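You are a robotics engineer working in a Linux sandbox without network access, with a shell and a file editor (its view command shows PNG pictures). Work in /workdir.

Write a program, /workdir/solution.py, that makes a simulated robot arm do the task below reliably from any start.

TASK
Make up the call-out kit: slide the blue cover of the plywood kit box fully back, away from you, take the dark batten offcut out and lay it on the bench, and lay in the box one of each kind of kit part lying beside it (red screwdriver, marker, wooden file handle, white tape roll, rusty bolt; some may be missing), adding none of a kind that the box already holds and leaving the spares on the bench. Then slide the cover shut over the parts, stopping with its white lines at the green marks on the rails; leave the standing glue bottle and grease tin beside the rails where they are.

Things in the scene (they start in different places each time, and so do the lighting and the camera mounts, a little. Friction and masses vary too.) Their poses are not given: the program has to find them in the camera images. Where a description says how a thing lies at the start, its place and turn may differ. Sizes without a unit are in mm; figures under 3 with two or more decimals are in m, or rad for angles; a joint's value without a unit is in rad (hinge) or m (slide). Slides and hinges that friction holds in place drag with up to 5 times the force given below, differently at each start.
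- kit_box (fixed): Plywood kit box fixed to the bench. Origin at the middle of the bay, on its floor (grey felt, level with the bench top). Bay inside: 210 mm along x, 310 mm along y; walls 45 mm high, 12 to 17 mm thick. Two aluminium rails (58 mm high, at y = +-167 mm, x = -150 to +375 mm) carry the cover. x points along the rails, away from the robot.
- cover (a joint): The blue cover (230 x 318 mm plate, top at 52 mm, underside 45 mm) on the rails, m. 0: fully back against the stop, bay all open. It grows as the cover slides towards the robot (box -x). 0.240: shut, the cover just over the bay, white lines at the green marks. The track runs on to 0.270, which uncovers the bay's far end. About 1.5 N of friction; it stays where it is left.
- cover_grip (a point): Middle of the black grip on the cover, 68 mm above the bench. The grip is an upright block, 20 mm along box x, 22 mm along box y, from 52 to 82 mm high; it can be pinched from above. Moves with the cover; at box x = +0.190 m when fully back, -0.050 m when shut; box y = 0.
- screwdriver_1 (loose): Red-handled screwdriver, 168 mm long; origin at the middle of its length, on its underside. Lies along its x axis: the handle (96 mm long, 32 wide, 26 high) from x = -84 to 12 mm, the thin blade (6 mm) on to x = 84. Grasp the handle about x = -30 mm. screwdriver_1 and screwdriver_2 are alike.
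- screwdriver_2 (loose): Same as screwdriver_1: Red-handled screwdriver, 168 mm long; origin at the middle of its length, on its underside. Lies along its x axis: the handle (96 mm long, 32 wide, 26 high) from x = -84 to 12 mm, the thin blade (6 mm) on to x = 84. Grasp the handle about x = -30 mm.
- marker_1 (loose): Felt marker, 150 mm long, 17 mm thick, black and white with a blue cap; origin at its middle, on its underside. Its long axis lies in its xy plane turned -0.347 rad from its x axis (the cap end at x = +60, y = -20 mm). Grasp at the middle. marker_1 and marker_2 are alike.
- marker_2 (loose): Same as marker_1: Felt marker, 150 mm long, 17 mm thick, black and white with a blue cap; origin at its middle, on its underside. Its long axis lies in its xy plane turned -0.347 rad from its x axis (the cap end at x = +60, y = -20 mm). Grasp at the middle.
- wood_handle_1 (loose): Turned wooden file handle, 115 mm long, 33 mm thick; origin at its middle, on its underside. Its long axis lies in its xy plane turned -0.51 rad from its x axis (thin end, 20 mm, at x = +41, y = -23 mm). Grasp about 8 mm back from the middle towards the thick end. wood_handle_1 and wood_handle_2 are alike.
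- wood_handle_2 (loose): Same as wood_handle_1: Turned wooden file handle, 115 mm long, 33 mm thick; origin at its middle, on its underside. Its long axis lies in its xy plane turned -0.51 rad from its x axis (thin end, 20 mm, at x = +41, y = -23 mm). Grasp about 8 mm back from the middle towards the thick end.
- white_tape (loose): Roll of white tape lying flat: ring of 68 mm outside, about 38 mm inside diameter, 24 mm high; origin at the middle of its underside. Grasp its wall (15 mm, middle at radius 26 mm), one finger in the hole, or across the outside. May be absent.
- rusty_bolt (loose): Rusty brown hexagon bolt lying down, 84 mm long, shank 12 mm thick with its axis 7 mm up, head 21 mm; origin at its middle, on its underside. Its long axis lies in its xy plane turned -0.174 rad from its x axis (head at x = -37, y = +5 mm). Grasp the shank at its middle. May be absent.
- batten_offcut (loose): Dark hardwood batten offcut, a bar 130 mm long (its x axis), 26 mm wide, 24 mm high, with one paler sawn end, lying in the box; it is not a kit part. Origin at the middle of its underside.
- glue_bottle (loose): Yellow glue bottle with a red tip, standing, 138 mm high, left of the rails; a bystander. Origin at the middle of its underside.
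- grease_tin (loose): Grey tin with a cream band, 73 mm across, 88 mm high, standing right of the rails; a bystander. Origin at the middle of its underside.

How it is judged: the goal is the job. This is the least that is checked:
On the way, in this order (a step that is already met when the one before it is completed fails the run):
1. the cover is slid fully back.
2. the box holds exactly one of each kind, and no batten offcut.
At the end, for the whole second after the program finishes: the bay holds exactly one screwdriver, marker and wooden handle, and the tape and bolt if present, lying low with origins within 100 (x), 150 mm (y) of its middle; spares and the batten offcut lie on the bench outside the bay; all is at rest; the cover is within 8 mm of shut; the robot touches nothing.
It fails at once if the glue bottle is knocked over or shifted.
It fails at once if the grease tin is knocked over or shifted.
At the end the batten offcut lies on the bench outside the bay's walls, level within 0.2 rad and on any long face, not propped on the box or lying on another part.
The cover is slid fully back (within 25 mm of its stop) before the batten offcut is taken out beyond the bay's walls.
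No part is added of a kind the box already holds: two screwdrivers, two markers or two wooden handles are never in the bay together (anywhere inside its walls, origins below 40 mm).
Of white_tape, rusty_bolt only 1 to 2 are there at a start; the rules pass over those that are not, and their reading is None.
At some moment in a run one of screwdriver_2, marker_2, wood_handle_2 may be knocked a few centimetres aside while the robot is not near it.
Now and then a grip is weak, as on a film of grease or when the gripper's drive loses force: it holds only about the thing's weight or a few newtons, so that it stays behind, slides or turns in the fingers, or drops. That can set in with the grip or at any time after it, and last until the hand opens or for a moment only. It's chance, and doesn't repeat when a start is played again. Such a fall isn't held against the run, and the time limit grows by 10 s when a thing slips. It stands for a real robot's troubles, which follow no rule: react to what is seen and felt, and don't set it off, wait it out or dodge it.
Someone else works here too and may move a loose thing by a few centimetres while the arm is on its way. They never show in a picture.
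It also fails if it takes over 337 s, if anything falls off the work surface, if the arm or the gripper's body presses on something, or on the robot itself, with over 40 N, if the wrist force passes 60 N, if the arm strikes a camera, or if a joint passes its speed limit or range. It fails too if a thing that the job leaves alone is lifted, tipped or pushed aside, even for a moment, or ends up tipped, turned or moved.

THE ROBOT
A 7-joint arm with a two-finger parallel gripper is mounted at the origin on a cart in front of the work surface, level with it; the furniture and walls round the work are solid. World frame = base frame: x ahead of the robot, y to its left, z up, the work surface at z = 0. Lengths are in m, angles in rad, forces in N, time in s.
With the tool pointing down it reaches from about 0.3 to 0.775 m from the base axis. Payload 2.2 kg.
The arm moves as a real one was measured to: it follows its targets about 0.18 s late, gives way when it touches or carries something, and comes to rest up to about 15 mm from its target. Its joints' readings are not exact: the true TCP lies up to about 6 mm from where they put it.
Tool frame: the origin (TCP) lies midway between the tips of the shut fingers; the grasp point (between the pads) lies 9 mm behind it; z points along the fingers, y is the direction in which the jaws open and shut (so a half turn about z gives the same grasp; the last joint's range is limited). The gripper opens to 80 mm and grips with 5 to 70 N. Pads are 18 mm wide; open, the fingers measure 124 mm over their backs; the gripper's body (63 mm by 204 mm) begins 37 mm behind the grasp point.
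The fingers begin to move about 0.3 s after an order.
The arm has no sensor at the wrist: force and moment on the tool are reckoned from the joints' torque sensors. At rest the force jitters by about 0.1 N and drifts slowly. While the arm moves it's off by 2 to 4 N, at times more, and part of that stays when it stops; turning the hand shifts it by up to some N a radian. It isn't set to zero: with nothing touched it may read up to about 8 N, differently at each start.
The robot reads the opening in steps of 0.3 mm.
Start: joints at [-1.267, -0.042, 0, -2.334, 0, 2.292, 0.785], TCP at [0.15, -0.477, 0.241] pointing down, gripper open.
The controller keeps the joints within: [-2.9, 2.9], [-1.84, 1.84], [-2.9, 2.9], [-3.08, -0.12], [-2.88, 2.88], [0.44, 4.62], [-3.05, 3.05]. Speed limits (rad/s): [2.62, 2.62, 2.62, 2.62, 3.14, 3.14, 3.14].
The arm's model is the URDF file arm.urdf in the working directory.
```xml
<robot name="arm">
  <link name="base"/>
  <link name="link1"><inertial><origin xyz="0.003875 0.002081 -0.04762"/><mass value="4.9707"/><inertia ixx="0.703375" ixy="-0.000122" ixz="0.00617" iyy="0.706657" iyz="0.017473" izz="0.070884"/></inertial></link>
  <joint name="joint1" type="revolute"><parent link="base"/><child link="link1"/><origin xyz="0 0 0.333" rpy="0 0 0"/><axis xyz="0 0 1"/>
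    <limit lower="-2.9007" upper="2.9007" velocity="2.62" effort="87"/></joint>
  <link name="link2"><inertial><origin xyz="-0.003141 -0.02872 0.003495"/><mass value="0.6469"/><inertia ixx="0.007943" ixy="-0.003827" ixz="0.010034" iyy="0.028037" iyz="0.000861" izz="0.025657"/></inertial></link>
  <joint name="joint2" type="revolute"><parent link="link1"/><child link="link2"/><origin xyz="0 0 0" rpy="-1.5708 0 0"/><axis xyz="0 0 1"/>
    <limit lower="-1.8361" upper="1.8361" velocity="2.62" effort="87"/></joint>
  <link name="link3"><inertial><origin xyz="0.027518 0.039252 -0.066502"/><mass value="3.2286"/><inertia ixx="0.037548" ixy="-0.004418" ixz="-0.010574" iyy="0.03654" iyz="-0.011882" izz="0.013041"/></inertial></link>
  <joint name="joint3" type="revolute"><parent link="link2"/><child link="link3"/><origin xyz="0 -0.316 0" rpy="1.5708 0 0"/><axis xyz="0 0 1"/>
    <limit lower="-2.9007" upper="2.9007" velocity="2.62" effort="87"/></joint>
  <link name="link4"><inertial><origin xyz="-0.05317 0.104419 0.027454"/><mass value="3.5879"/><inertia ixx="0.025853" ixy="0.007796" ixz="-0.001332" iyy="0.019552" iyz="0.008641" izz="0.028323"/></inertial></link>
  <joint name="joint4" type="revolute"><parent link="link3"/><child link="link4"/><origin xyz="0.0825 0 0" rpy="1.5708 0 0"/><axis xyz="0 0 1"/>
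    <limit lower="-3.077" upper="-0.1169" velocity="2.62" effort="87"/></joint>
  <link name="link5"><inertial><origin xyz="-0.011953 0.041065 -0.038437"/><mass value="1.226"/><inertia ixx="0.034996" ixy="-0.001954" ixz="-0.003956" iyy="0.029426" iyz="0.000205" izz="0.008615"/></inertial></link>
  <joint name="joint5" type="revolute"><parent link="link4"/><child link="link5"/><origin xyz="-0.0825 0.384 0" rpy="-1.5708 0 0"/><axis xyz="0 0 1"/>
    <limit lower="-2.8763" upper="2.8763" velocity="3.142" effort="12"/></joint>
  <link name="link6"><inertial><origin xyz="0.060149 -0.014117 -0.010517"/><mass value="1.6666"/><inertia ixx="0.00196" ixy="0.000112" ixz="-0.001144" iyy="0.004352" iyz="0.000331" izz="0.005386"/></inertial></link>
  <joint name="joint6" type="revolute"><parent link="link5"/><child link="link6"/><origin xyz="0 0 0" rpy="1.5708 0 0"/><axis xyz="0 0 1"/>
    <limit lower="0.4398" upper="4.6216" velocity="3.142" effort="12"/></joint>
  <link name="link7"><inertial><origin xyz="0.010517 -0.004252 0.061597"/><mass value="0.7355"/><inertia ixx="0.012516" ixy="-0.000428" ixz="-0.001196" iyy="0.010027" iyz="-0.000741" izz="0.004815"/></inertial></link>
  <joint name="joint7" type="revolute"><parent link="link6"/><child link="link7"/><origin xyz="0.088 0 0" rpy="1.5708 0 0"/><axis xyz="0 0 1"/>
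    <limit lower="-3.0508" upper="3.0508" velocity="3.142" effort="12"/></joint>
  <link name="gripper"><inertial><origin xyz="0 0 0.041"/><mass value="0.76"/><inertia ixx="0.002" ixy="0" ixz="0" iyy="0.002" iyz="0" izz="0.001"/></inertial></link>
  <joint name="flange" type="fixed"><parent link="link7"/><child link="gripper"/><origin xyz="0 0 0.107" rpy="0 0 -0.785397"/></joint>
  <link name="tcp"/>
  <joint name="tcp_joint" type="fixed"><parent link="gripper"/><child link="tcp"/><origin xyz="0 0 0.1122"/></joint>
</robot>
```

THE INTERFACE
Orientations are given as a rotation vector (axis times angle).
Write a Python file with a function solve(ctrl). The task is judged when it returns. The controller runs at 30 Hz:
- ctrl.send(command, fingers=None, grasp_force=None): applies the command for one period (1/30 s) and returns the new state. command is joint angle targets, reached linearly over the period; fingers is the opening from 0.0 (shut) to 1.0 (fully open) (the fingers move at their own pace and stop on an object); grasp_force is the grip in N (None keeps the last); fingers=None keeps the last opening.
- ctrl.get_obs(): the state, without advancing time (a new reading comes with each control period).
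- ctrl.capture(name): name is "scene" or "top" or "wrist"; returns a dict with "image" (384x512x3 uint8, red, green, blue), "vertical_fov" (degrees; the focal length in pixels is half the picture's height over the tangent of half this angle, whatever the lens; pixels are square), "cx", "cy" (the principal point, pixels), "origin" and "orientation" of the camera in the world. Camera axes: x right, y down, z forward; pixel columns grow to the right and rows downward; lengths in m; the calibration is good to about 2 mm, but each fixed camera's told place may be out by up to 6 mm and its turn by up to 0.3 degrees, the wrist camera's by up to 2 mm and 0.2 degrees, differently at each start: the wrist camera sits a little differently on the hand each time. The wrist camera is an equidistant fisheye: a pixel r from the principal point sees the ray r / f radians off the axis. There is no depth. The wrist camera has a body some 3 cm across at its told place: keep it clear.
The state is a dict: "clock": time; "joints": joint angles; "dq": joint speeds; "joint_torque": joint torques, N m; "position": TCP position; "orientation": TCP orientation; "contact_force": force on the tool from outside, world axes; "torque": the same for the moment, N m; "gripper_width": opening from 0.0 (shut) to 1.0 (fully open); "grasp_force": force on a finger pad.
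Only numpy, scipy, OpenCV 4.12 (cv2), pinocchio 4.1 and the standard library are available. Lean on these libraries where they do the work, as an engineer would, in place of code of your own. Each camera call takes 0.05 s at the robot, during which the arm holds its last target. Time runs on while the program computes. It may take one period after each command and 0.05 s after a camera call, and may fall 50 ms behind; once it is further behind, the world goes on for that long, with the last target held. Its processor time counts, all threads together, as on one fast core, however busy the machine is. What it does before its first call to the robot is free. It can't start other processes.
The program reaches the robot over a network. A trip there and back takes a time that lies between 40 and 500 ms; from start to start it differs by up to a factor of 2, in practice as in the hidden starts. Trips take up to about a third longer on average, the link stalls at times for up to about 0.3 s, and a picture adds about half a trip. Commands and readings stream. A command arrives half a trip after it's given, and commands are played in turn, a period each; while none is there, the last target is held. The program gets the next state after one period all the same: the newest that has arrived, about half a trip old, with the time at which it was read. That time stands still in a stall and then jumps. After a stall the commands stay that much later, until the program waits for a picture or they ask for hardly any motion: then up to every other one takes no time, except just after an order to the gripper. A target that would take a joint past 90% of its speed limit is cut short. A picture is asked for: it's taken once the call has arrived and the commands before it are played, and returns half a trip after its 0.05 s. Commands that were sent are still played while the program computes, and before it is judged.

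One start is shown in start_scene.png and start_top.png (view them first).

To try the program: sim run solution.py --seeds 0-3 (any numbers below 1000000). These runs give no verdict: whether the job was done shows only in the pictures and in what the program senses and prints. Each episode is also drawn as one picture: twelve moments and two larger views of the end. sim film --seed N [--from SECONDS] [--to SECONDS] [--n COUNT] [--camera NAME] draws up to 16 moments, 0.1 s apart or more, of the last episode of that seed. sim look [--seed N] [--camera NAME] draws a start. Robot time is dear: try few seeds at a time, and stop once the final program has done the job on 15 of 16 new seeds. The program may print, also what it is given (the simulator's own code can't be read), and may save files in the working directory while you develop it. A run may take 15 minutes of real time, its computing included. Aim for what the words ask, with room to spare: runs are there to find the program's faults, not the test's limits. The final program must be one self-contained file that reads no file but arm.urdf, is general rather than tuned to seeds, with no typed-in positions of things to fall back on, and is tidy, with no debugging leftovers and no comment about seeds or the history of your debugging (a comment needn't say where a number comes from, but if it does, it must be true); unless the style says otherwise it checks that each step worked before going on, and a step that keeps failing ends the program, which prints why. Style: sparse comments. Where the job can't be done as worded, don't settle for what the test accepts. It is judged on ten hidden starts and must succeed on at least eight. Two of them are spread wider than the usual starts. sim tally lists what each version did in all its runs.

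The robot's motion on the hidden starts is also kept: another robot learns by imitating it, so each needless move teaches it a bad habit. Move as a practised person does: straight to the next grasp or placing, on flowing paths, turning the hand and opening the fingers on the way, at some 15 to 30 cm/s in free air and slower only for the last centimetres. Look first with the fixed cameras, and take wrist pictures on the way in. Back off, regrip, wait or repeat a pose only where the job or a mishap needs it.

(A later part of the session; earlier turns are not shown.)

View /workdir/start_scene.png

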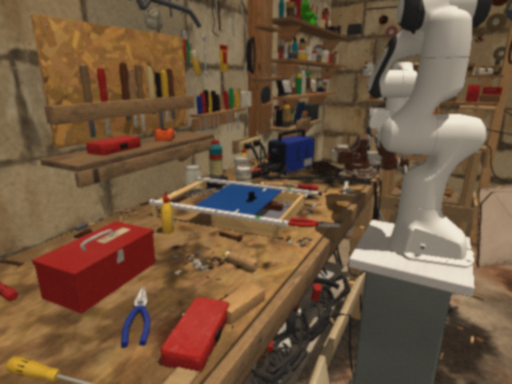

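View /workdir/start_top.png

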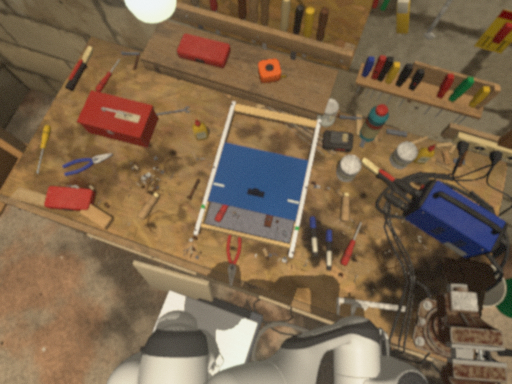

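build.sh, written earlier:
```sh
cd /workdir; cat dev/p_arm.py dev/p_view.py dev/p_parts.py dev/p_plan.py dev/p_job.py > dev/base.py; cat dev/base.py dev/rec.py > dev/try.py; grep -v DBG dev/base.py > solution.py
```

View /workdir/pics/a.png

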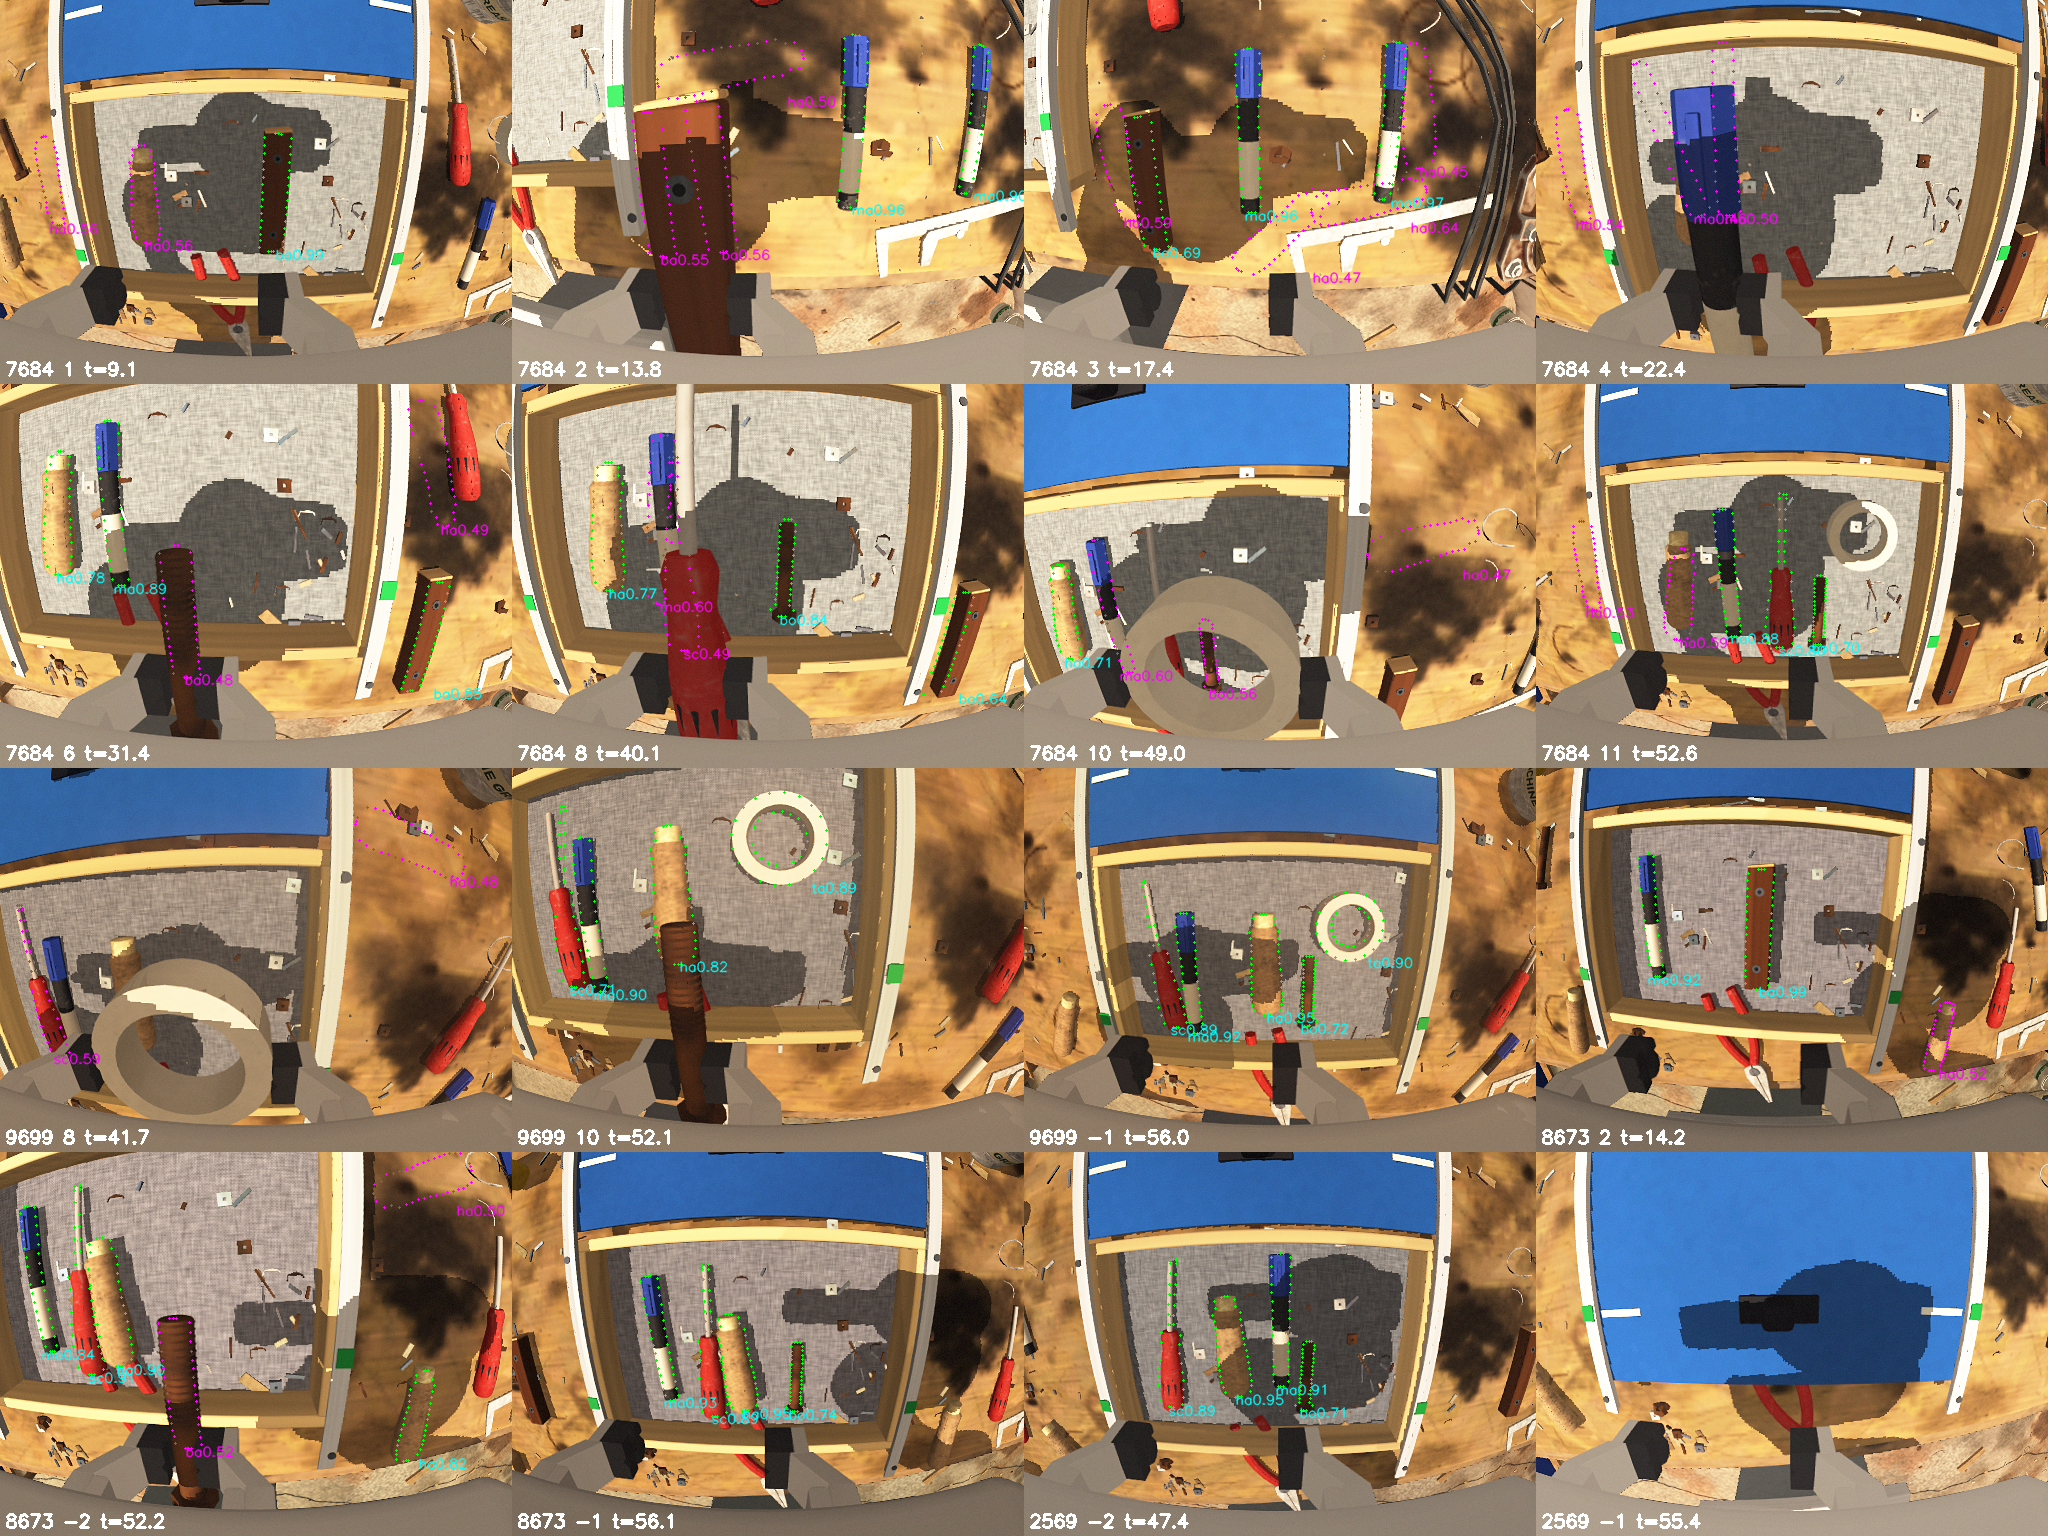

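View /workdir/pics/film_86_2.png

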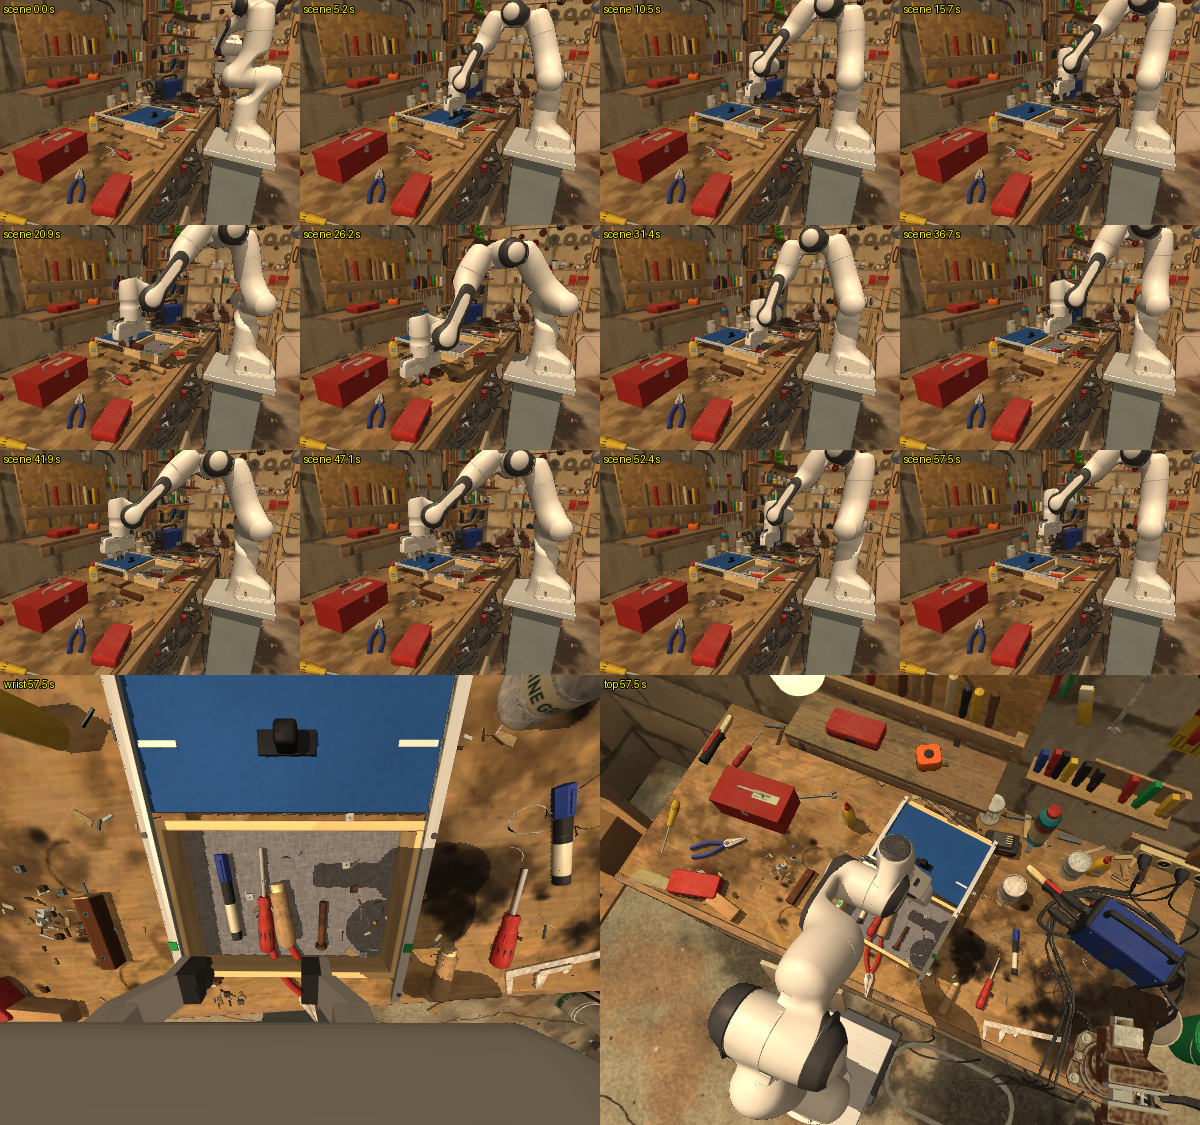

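```bash
cd /workdir; cat > dev/tr.py <<'E'
from lib import *
from base import *
import sys
log,pics=pickle.load(open(f'data/run_{sys.argv[1]}.pkl','rb')); a,b=map(float,sys.argv[2:4])
M=pin.buildModelFromUrdf('arm.urdf');D=M.createData();F=M.getFrameId('tcp')
def fk(q): pin.framesForwardKinematics(M,D,q); return D.oMf[F].translation.copy()
L=[l for l in log if a<l[3]['clock']<b]; t=np.array([l[3]['clock'] for l in L]); P=np.array([l[3]['position'] for l in L]); R=np.array([fk(l[1]) for l in L])
f=np.array([l[3]['contact_force'] for l in L])
plot('pics/a.png',[('x',[(t,P[:,0]),(t,R[:,0])]),('y',[(t,P[:,1]),(t,R[:,1])]),('z',[(t,P[:,2]),(t,R[:,2])]),('w',[(t,[l[3]['gripper_width']*80 for l in L]),(t,[l[2]*80 for l in L]),(t,[l[3]['grasp_force'] for l in L])]),('f',[(t,f[:,i]) for i in range(3)]),('dq',[(t,[np.linalg.norm(pin.computeFrameJacobian(M,D,l[3]['joints'],F,pin.LOCAL_WORLD_ALIGNED)[:3]@l[3]['dq']) for l in L])])])
E
python3 dev/tr.py 8673 2 24; cp pics/a.png pics/b.png; python3 dev/tr.py 8673 40 53
```

View /workdir/pics/b.png

View /workdir/pics/a.png

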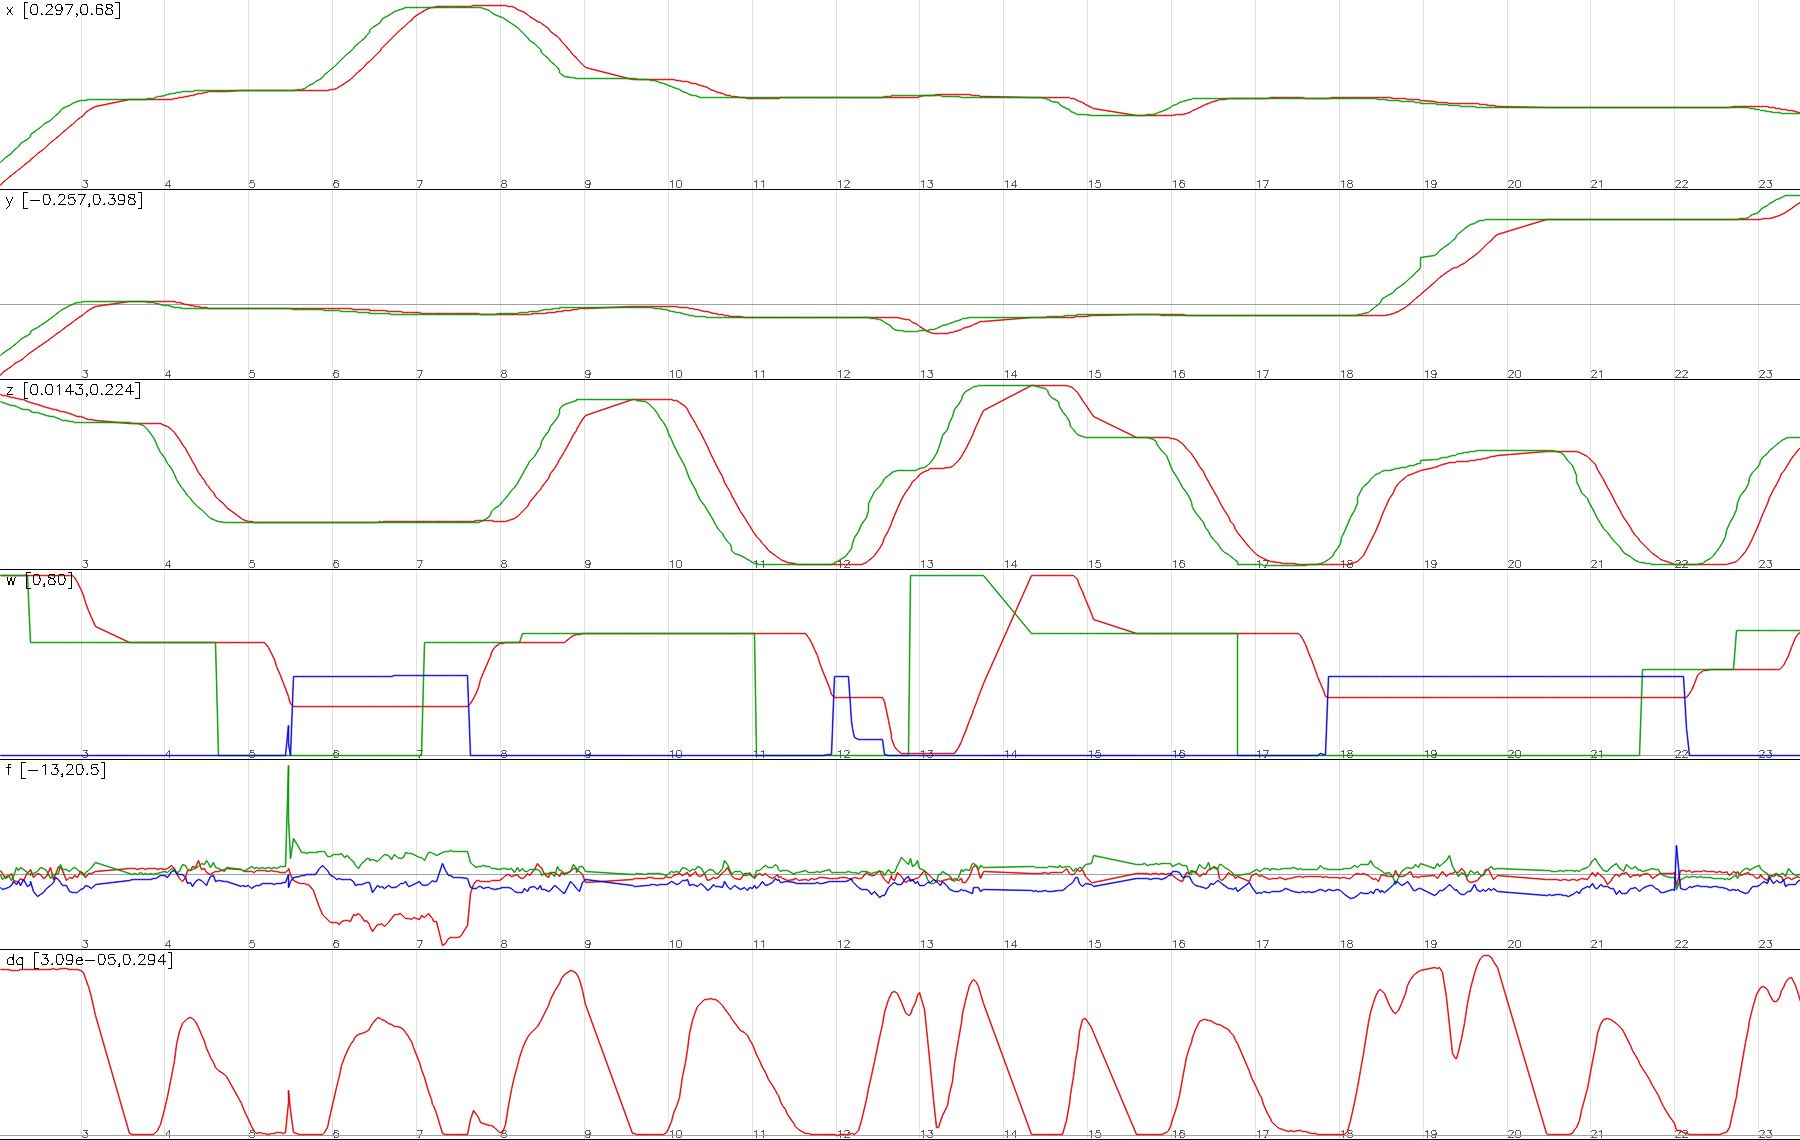

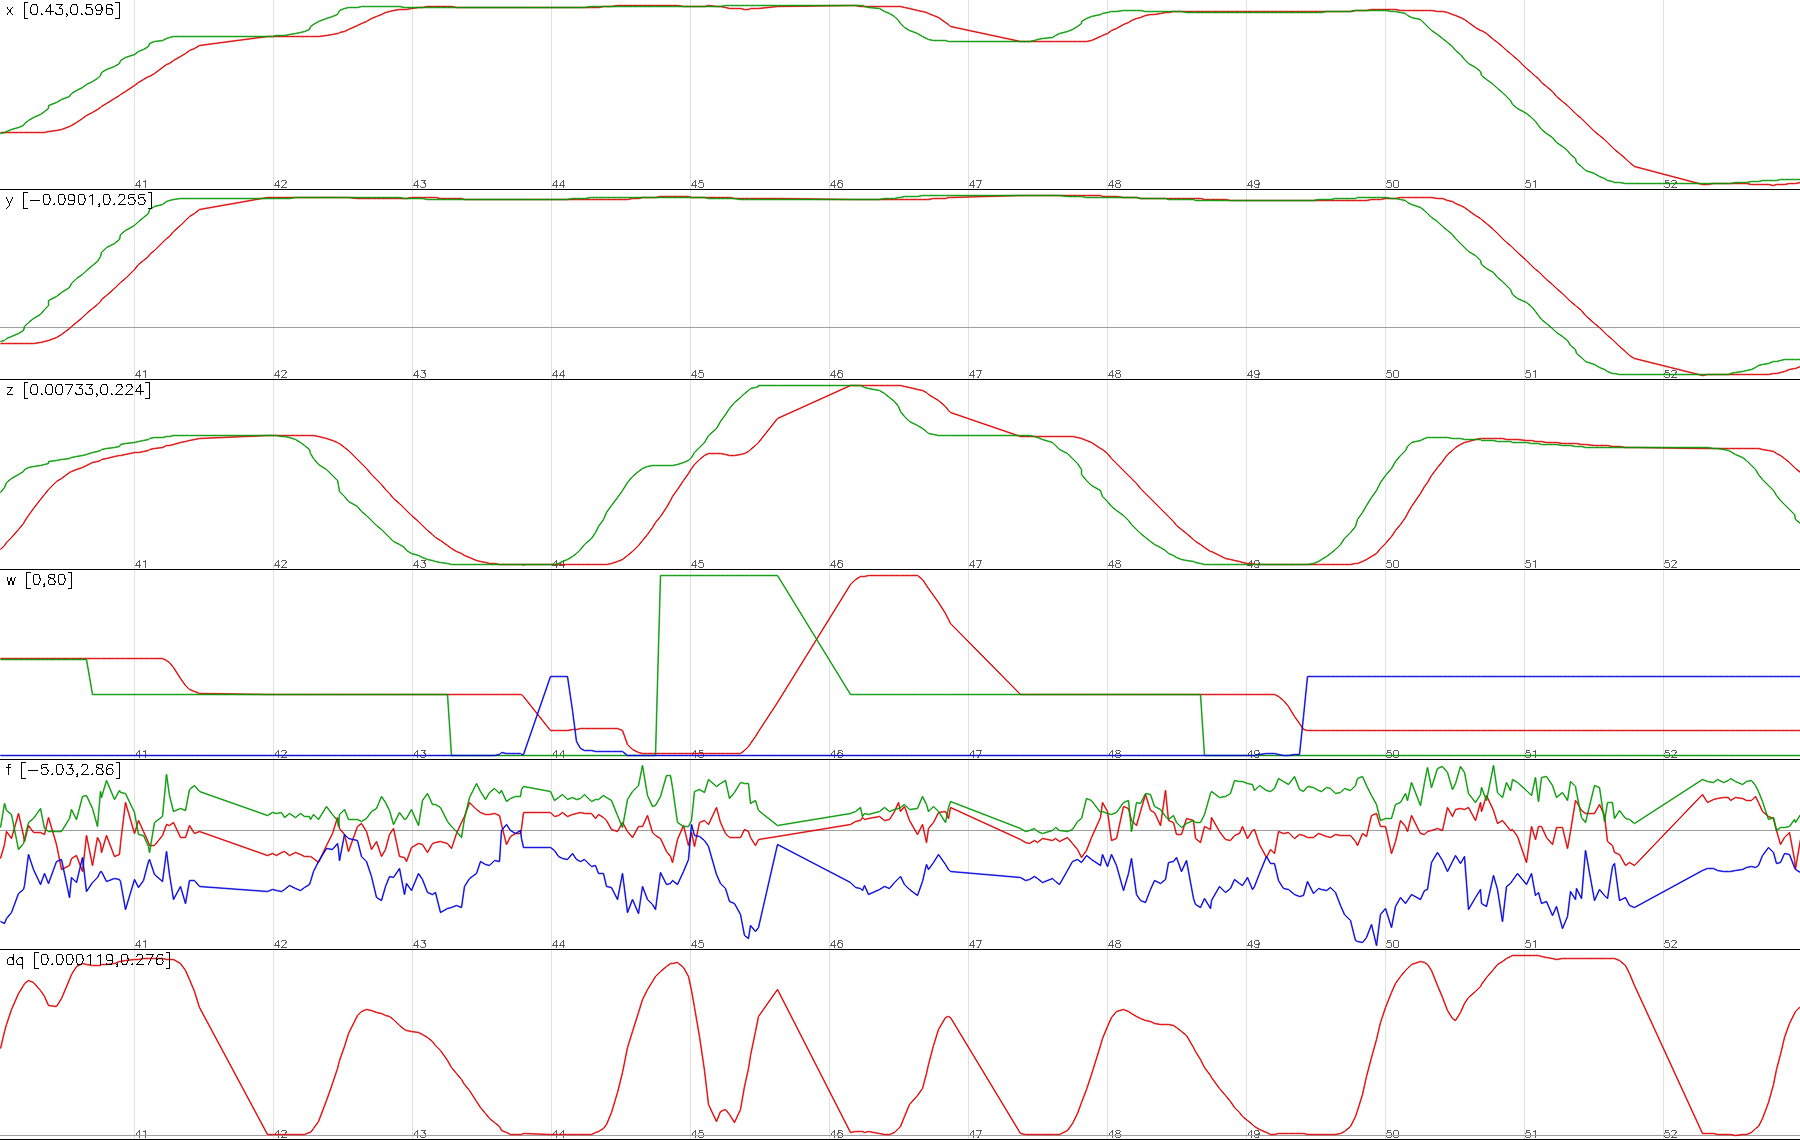

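```bash
cd /workdir; python3 - <<'E'
s=open('dev/p_parts.py').read()
i=s.index("class Kind:"); j=s.index("    def radius(self")
s=s[:i]+'''class Kind:
    """A part's shape about its middle (x along it, mm) and the looks by which it is recognised.

    A look is (anchor map, anchor x, clues): matching starts from the peaks of the anchor map. A clue
    (map, inside, outside, scale) asks for the map to be higher at the inside points than at the
    outside ones or, with no outside points, to be near 1 at the inside points.
    """

    def __init__(self, name, height, profile, looks, depth, enough, grasp_x=0):
        self.name = name
        self.height = height / 1000
        self.xs, self.radii = np.array(profile, float).T
        self.half = np.array([self.xs[-1], self.radii.max()]) / 1000
        self.round = name == "tape"
        self.seen_at = self.height * (0.8 if self.round else 0.5)
        self.looks = looks(self)
        self.enough = enough  # least score that counts, from the top camera and from the wrist camera
        self.depth = np.array(depth) / 1000  # fingertip heights to grasp at, the best first
        self.grasp_x = grasp_x / 1000
        if self.round:
            self.outline = np.vstack([ring(34.5), ring(22)])
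            self.normals = np.arctan2(self.outline[:, 1], self.outline[:, 0])
        else:
            sides = self.sides(self.xs[0] + 6, self.xs[-1] - 4, 0, 16)
            ends = grid(self.xs[[0, -1]], [-3, 0, 3])
            self.outline = np.vstack([sides, ends])
            self.normals = np.r_[np.full(len(sides), np.pi / 2), np.zeros(len(ends))]

'''+s[j:]
i=s.index("SCREWDRIVER = Kind("); j=s.index("PAIRED = ")
s=s[:i]+'''FERRULE = grid([47, 50], [-4, 0, 4])
ROUND_FERRULE = np.array([[49, -17], [62, -3], [49, 17], [52, -16], [62, 3], [52, 16]])

SCREWDRIVER = Kind(
    "screwdriver", 26, [(-84, 9), (-78, 14), (-60, 15.5), (-35, 13), (-10, 10), (8, 11), (12, 9), (13, 3), (84, 3)],
    lambda k: [("red", -36, [
        ("red", k.sides(-76, 6, -6), None, 0),
        ("red", k.sides(-76, 6, -5), k.sides(-76, 6, 7), 0.5),
        ("red", axis(-78, -74, 4, 7), axis(-92, -96, 20, 24), 0.5),
        ("steel", axis(*range(22, 80, 8)), None, 0)])],
    depth=(9, 5, 11), enough=(0.55, 0.6), grasp_x=-35)
MARKER = Kind(
    "marker", 18, [(-71, 8), (29, 8.5), (31, 9.5), (71, 9.5)],
    lambda k: [("blue", 50, [
        ("blue", k.sides(36, 66, -5, 4), k.sides(36, 66, 8, 4), 0.5),
        ("blue", axis(36, 40, 62, 66), axis(22, 18, 79, 83), 0.5),
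        ("neutral", k.sides(-50, 22, -6), None, 0),
        ("light", axis(-12, -16, -20, -50, -46), axis(0, 6, 12, -63, -65), 0.3)])],
    depth=(4, 2.5, 6), enough=(0.7, 0.65))
HANDLE = Kind(
    "handle", 33, [(-55, 8), (-48, 14.5), (-35, 16.5), (-10, 15.5), (20, 13), (38, 14), (41, 13), (42, 10), (55, 10)],
    lambda k: [("brass", 48, [
        ("wood", k.sides(-46, 34, -8), None, 0),
        ("golden", FERRULE, None, 0),
        ("brass", FERRULE, grid([34, 30], [-4, 0, 4]), 0.2),
        ("brass", FERRULE, ROUND_FERRULE, 0.2),
        ("light", FERRULE, ROUND_FERRULE, 0.15),
        ("pale", k.sides(-46, 34, -6), k.sides(-46, 34, 7), 0.1)]), ("wood on felt", -8, [
        ("wood on felt", k.sides(-46, 34, -7), None, 0),
        ("wood on felt", k.sides(-46, 34, -6), k.sides(-46, 34, 7), 0.5),
        ("wood on felt", axis(-49, -45, 34, 38), axis(-62, -66, 62, 66), 0.5)])],
    depth=(11, 7, 14), enough=(0.65, 0.68), grasp_x=-8)
TAPE = Kind(
    "tape", 24, [(-34, 34), (34, 34)],
    lambda k: [("ring", 0, [
        ("neutral", ring(28), None, 0),
        ("light", ring(29), ring(41), 0.08),
        ("light", ring(27), ring(13), 0.08)])],
    depth=(12, 7, 15), enough=(0.75, 0.68))
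BOLT = Kind(
    "bolt", 14, [(-42, 10), (-33, 10), (-32, 6), (42, 6)],
    lambda k: [("rust", 0, [
        ("rust", axis(*range(-38, 39, 4)), None, 0),
        ("rust", k.sides(-37, 37, -4, 10), k.sides(-37, 37, 6, 10), 0.5),
        ("warm", k.sides(-37, 37, -4, 10), k.sides(-37, 37, 7, 10), 0.06),
        ("rust", axis(-38, -35, 35, 38), axis(-48, -51, 51, 48), 0.5)])],
    depth=(2, 3, 4), enough=(0.4, 0.6), grasp_x=-6)
BATTEN = Kind(
    "batten", 24, [(-65, 13), (65, 13)],
    lambda k: [("rust", 0, [
        ("rust", k.sides(-58, 58, -5, 10), None, 0),
        ("rust", k.sides(-58, 58, -4, 10), k.sides(-58, 58, 9, 10), 0.5),
        ("rust", grid([-58, 58], [-8, 0, 8]), grid([-73, 73], [-8, 0, 8]), 0.5)])],
    depth=(11, 7, 15), enough=(0.6, 0.6))
'''+s[j:]
i=s.index("class Plan:"); j=s.index("    def cells(self")
s=s[:i]+'''class Plan:
    """A level slice of a picture, as colour and edge maps in which parts are matched."""
    MARGIN = 0.24

    def __init__(self, view, box, centre, reach):
        self.view, self.level = view, box.level
        self.step = 0.0015 if view.wrist else 0.002
        self.z = box.level + 0.012
        colour, self.seen, self.xy = view.plan(centre, reach, self.step, self.z)
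        self.open = self.seen & ~self._behind(box)
        maps = self._colour_maps(colour, np.all(np.abs(box.local(self.xy)) < BAY, axis=-1))
        self.bare = self._blur(maps["wood"], 0.01)
        self.anchors = {name: self._blur(maps[name], inner) - self._blur(maps[name], outer) for name, inner, outer in (
            ("red", 0.008, 0.02), ("blue", 0.006, 0.014), ("brass", 0.004, 0.009), ("rust", 0.004, 0.016),
            ("wood on felt", 0.01, 0.02))}
        x, y = grid(*[np.arange(-26, 27) * self.step] * 2).T.reshape(2, 53, 53)
        rim = np.abs(np.hypot(x, y) - 0.0345) < 0.0025
        radial = rim * np.exp(2j * np.arctan2(y, x)) / rim.sum()
        self.anchors["ring"] = cv2.filter2D(maps["along"], -1, radial.real) + cv2.filter2D(maps["across"], -1, radial.imag)
        self.pad = round(self.MARGIN / self.step)
        self.stride = self.seen.shape[1] + 2 * self.pad
        self.maps = {name: np.pad(np.float32(image * self.seen), self.pad).ravel() for name, image in maps.items()}

    def _colour_maps(self, colour, bay):
        wrist = self.view.wrist
        logs = np.log(self._blur(colour, 0.0008 if wrist else 0.0016) + 6)
        light, warm, yellow = logs[..., 1], logs[..., 0] - logs[..., 1], logs[..., 1] - logs[..., 2]
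        timber = self.seen & (warm > 0.18) & (warm < 0.5) & (yellow > 0.35) & (light > 4) & (logs[..., 0] < 5.5)
        warmer = warm - (np.median(warm[timber]) if timber.sum() > 500 else 0.33)
        red = ramp(warm, 0.72, 0.9)
        near_red = cv2.dilate(red, np.ones((5, 5) if wrist else (9, 9)))
        wood = ramp(yellow, 0.25, 0.36) * ramp(warmer, 0.2, 0.1) * ramp(warm, 0.02, 0.1) * self.open
        along, across = self._edges(np.dstack([light, 2 * warm, 3 * yellow]))
        return {"seen": self.seen, "along": along, "across": across, "light": light, "warm": warm, "red": red,
                "wood": wood, "wood on felt": wood * bay,
                "rust": ramp(warmer, *((0.07, 0.17) if wrist else (0.02, 0.08))) * (1 - near_red),
                "blue": ramp(yellow, -0.1, -0.4) * self.open,
                "neutral": ramp(yellow, 0.42, 0.26) * ramp(warm, 0.4, 0.28),
                "steel": ramp(warmer, -0.02, -0.12),
                "golden": ramp(yellow, 0.14, 0.26) * ramp(warm, -0.12, -0.04),
                "brass": light - 2 * warm + 2 * np.minimum(yellow, 0.3),
                "pale": 0.4 * light - 1.5 * np.abs(yellow - 0.42)}

'''+s[j:]
s=s.replace("def _score(self, kind, cells, angles):","def _score(self, kind, look, cells, angles):")
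s=s.replace('''        def index(points):
            offsets = turn((points - [kind.anchor_x, 0])''','''        _, anchor_x, clues = look

        def index(points):
            offsets = turn((points - [anchor_x, 0])''').replace("in kind.clues:","in clues:").replace("len(kind.clues)","len(clues)")
s=s.replace('''    def find(self, kind, least):
        key = self.keys[kind.anchor_map]
''','''    def find(self, kind, least):
        return distinct(part for look in kind.looks for part in self._match(kind, look) if part.score > least)

    def _match(self, kind, look):
        anchor_map, anchor_x, _ = look
        key = self.anchors[anchor_map]
''').replace("[:200 if kind is HANDLE else 30]",'[:200 if anchor_map == "brass" else 30]').replace("self._score(kind, ","self._score(kind, look, ").replace("kind.anchor_x","anchor_x")
s=s.replace("        if kind in (BOLT, SCREWDRIVER):",'        if kind is not BATTEN and anchor_map in ("red", "rust", "wood on felt"):')
s=s.replace("        return distinct(part for part in parts if part.score > least)\n","        return parts\n")
open('dev/p_parts.py','w').write(s)
E
sh dev/build.sh; python3 dev/show.py 7684:1,2,3,4,6,8,10,11,12,13,14,15,16 9699:8,10,-1 8673:2,-2,-1 2569:-2; sed -i 's/p.kind.enough\]/p.kind.enough[0]]/; s/if g\[0\]>9/if 0/' dev/v14.py; sed -i 's/sc\[SCREWDRIVER\]\[1\]))/sc[TAPE][0]))/' dev/v14.py; python3 dev/v14.py
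cat > dev/lat.py <<'E'
from lib import *
for f in sorted(glob.glob('data/[gr]*_*')):
    log,pics=pickle.load(open(f,'rb'))
    i=next(i for i,l in enumerate(log) if l[3]['grasp_force']>20); print(((log[i+5][3]['position']-log[i-6][3]['position'])*1e3).round(1),end=' ')
E
python3 dev/lat.py
```

View /workdir/pics/a.png

```text
[0.68 0.68 0.69 0.71 0.72 0.73 0.73 0.76 0.76 0.76 0.77 0.77 0.77 0.77 0.78 0.78 0.78 0.78 0.79 0.79 0.79 0.8  0.8  0.8  0.81 0.82 0.82 0.82 0.83 0.83 0.83 0.84 0.84 0.84 0.84 0.84 0.84 0.85 0.85
 0.85 0.85 0.85 0.85 0.86 0.86 0.86 0.86 0.87 0.87 0.88 0.88 0.89 0.9  0.91 0.91 0.91 0.91 0.92 0.92 0.93 0.93 0.93 0.93 0.94]
[0.62 0.63 0.68 0.68 0.68 0.69 0.69 0.7  0.7  0.71 0.71 0.72 0.72 0.72 0.72 0.73 0.73 0.73 0.73 0.73 0.74 0.74 0.74 0.76 0.76 0.76 0.77 0.77 0.77 0.77 0.77 0.78 0.78 0.78 0.79 0.79 0.79 0.79 0.79
 0.79 0.8  0.8  0.8  0.81 0.81 0.81 0.82 0.82 0.83 0.83 0.83 0.83 0.83 0.84 0.84 0.84 0.84 0.85 0.85 0.85 0.86 0.87 0.9  0.91]
[0.52 0.54 0.55 0.55 0.55 0.56 0.56 0.56 0.56 0.56 0.56 0.56 0.57 0.57 0.57 0.57 0.57 0.57 0.57 0.57 0.57 0.58 0.58 0.58 0.59 0.59 0.59 0.59 0.59 0.59 0.59 0.59 0.6  0.6  0.6  0.6  0.6  0.6  0.6
 0.61 0.61 0.61 0.61 0.61 0.61 0.62 0.62 0.62 0.62 0.62 0.62 0.62 0.62 0.63 0.63 0.63 0.63 0.64 0.64 0.64 0.64 0.66 0.67 0.74]
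[0.   0.   0.2  0.21 0.21 0.22 0.22 0.23 0.23 0.23 0.24 0.27 0.34 0.49 0.56 0.59 0.62 0.65 0.67 0.69 0.69 0.7  0.7  0.7  0.7  0.72 0.73 0.74 0.74 0.74 0.75 0.76 0.78 0.79 0.79 0.8  0.81 0.81 0.81
 0.81 0.81 0.82 0.82 0.83 0.83 0.83 0.83 0.84 0.84 0.84 0.84 0.85 0.85 0.85 0.86 0.86 0.86 0.86 0.87 0.87 0.87 0.87 0.88 0.9 ]
[0.   0.   0.   0.   0.   0.   0.   0.   0.   0.   0.   0.   0.   0.   0.   0.   0.   0.   0.   0.   0.   0.   0.   0.   0.   0.   0.   0.   0.   0.   0.   0.2  0.21 0.21 0.21 0.21 0.22 0.22 0.22
 0.22 0.22 0.22 0.23 0.23 0.24 0.24 0.24 0.24 0.25 0.25 0.26 0.27 0.27 0.29 0.3  0.3  0.31 0.31 0.33 0.35 0.38 0.39 0.41 0.44]
[0.29 0.33 0.49 0.5  0.51 0.52 0.52 0.54 0.55 0.56 0.56 0.56 0.57 0.58 0.58 0.59 0.6  0.61 0.63 0.84 0.92 0.93 0.94 0.94 0.94 0.94 0.94 0.95 0.95 0.96 0.96 0.97 0.97 0.97 0.97 0.97 0.97 0.97 0.97
 0.98 0.98 0.98 0.98 0.98 0.98 0.98 0.98 0.98 0.98 0.98 0.98 0.98 0.98 0.98 0.98 0.98 0.98 0.98 0.98 0.98 0.98 0.98 0.99 0.99]
[-3.19  0.08] [5.51 5.12]
[ 0.4  2.7 -0. ] [0.5 3.3 0. ] [0.1 0.8 0. ] [0.3 2.3 0. ] [0.  2.5 0.1] [0.2 2.6 0. ] [0.2 3.2 0. ] [0.4 2.6 0. ] [0.3 1.7 0.1] [ 0.3  3.3 -0. ] [ 0.2  3.1 -0. ] [0.  0.4 0. ] [ 0.4  2.6 -0.1] [0.3 2.8 0.1] [ 0.2  2.6 -0.2] [ 0.   0.3 -0.1]
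```

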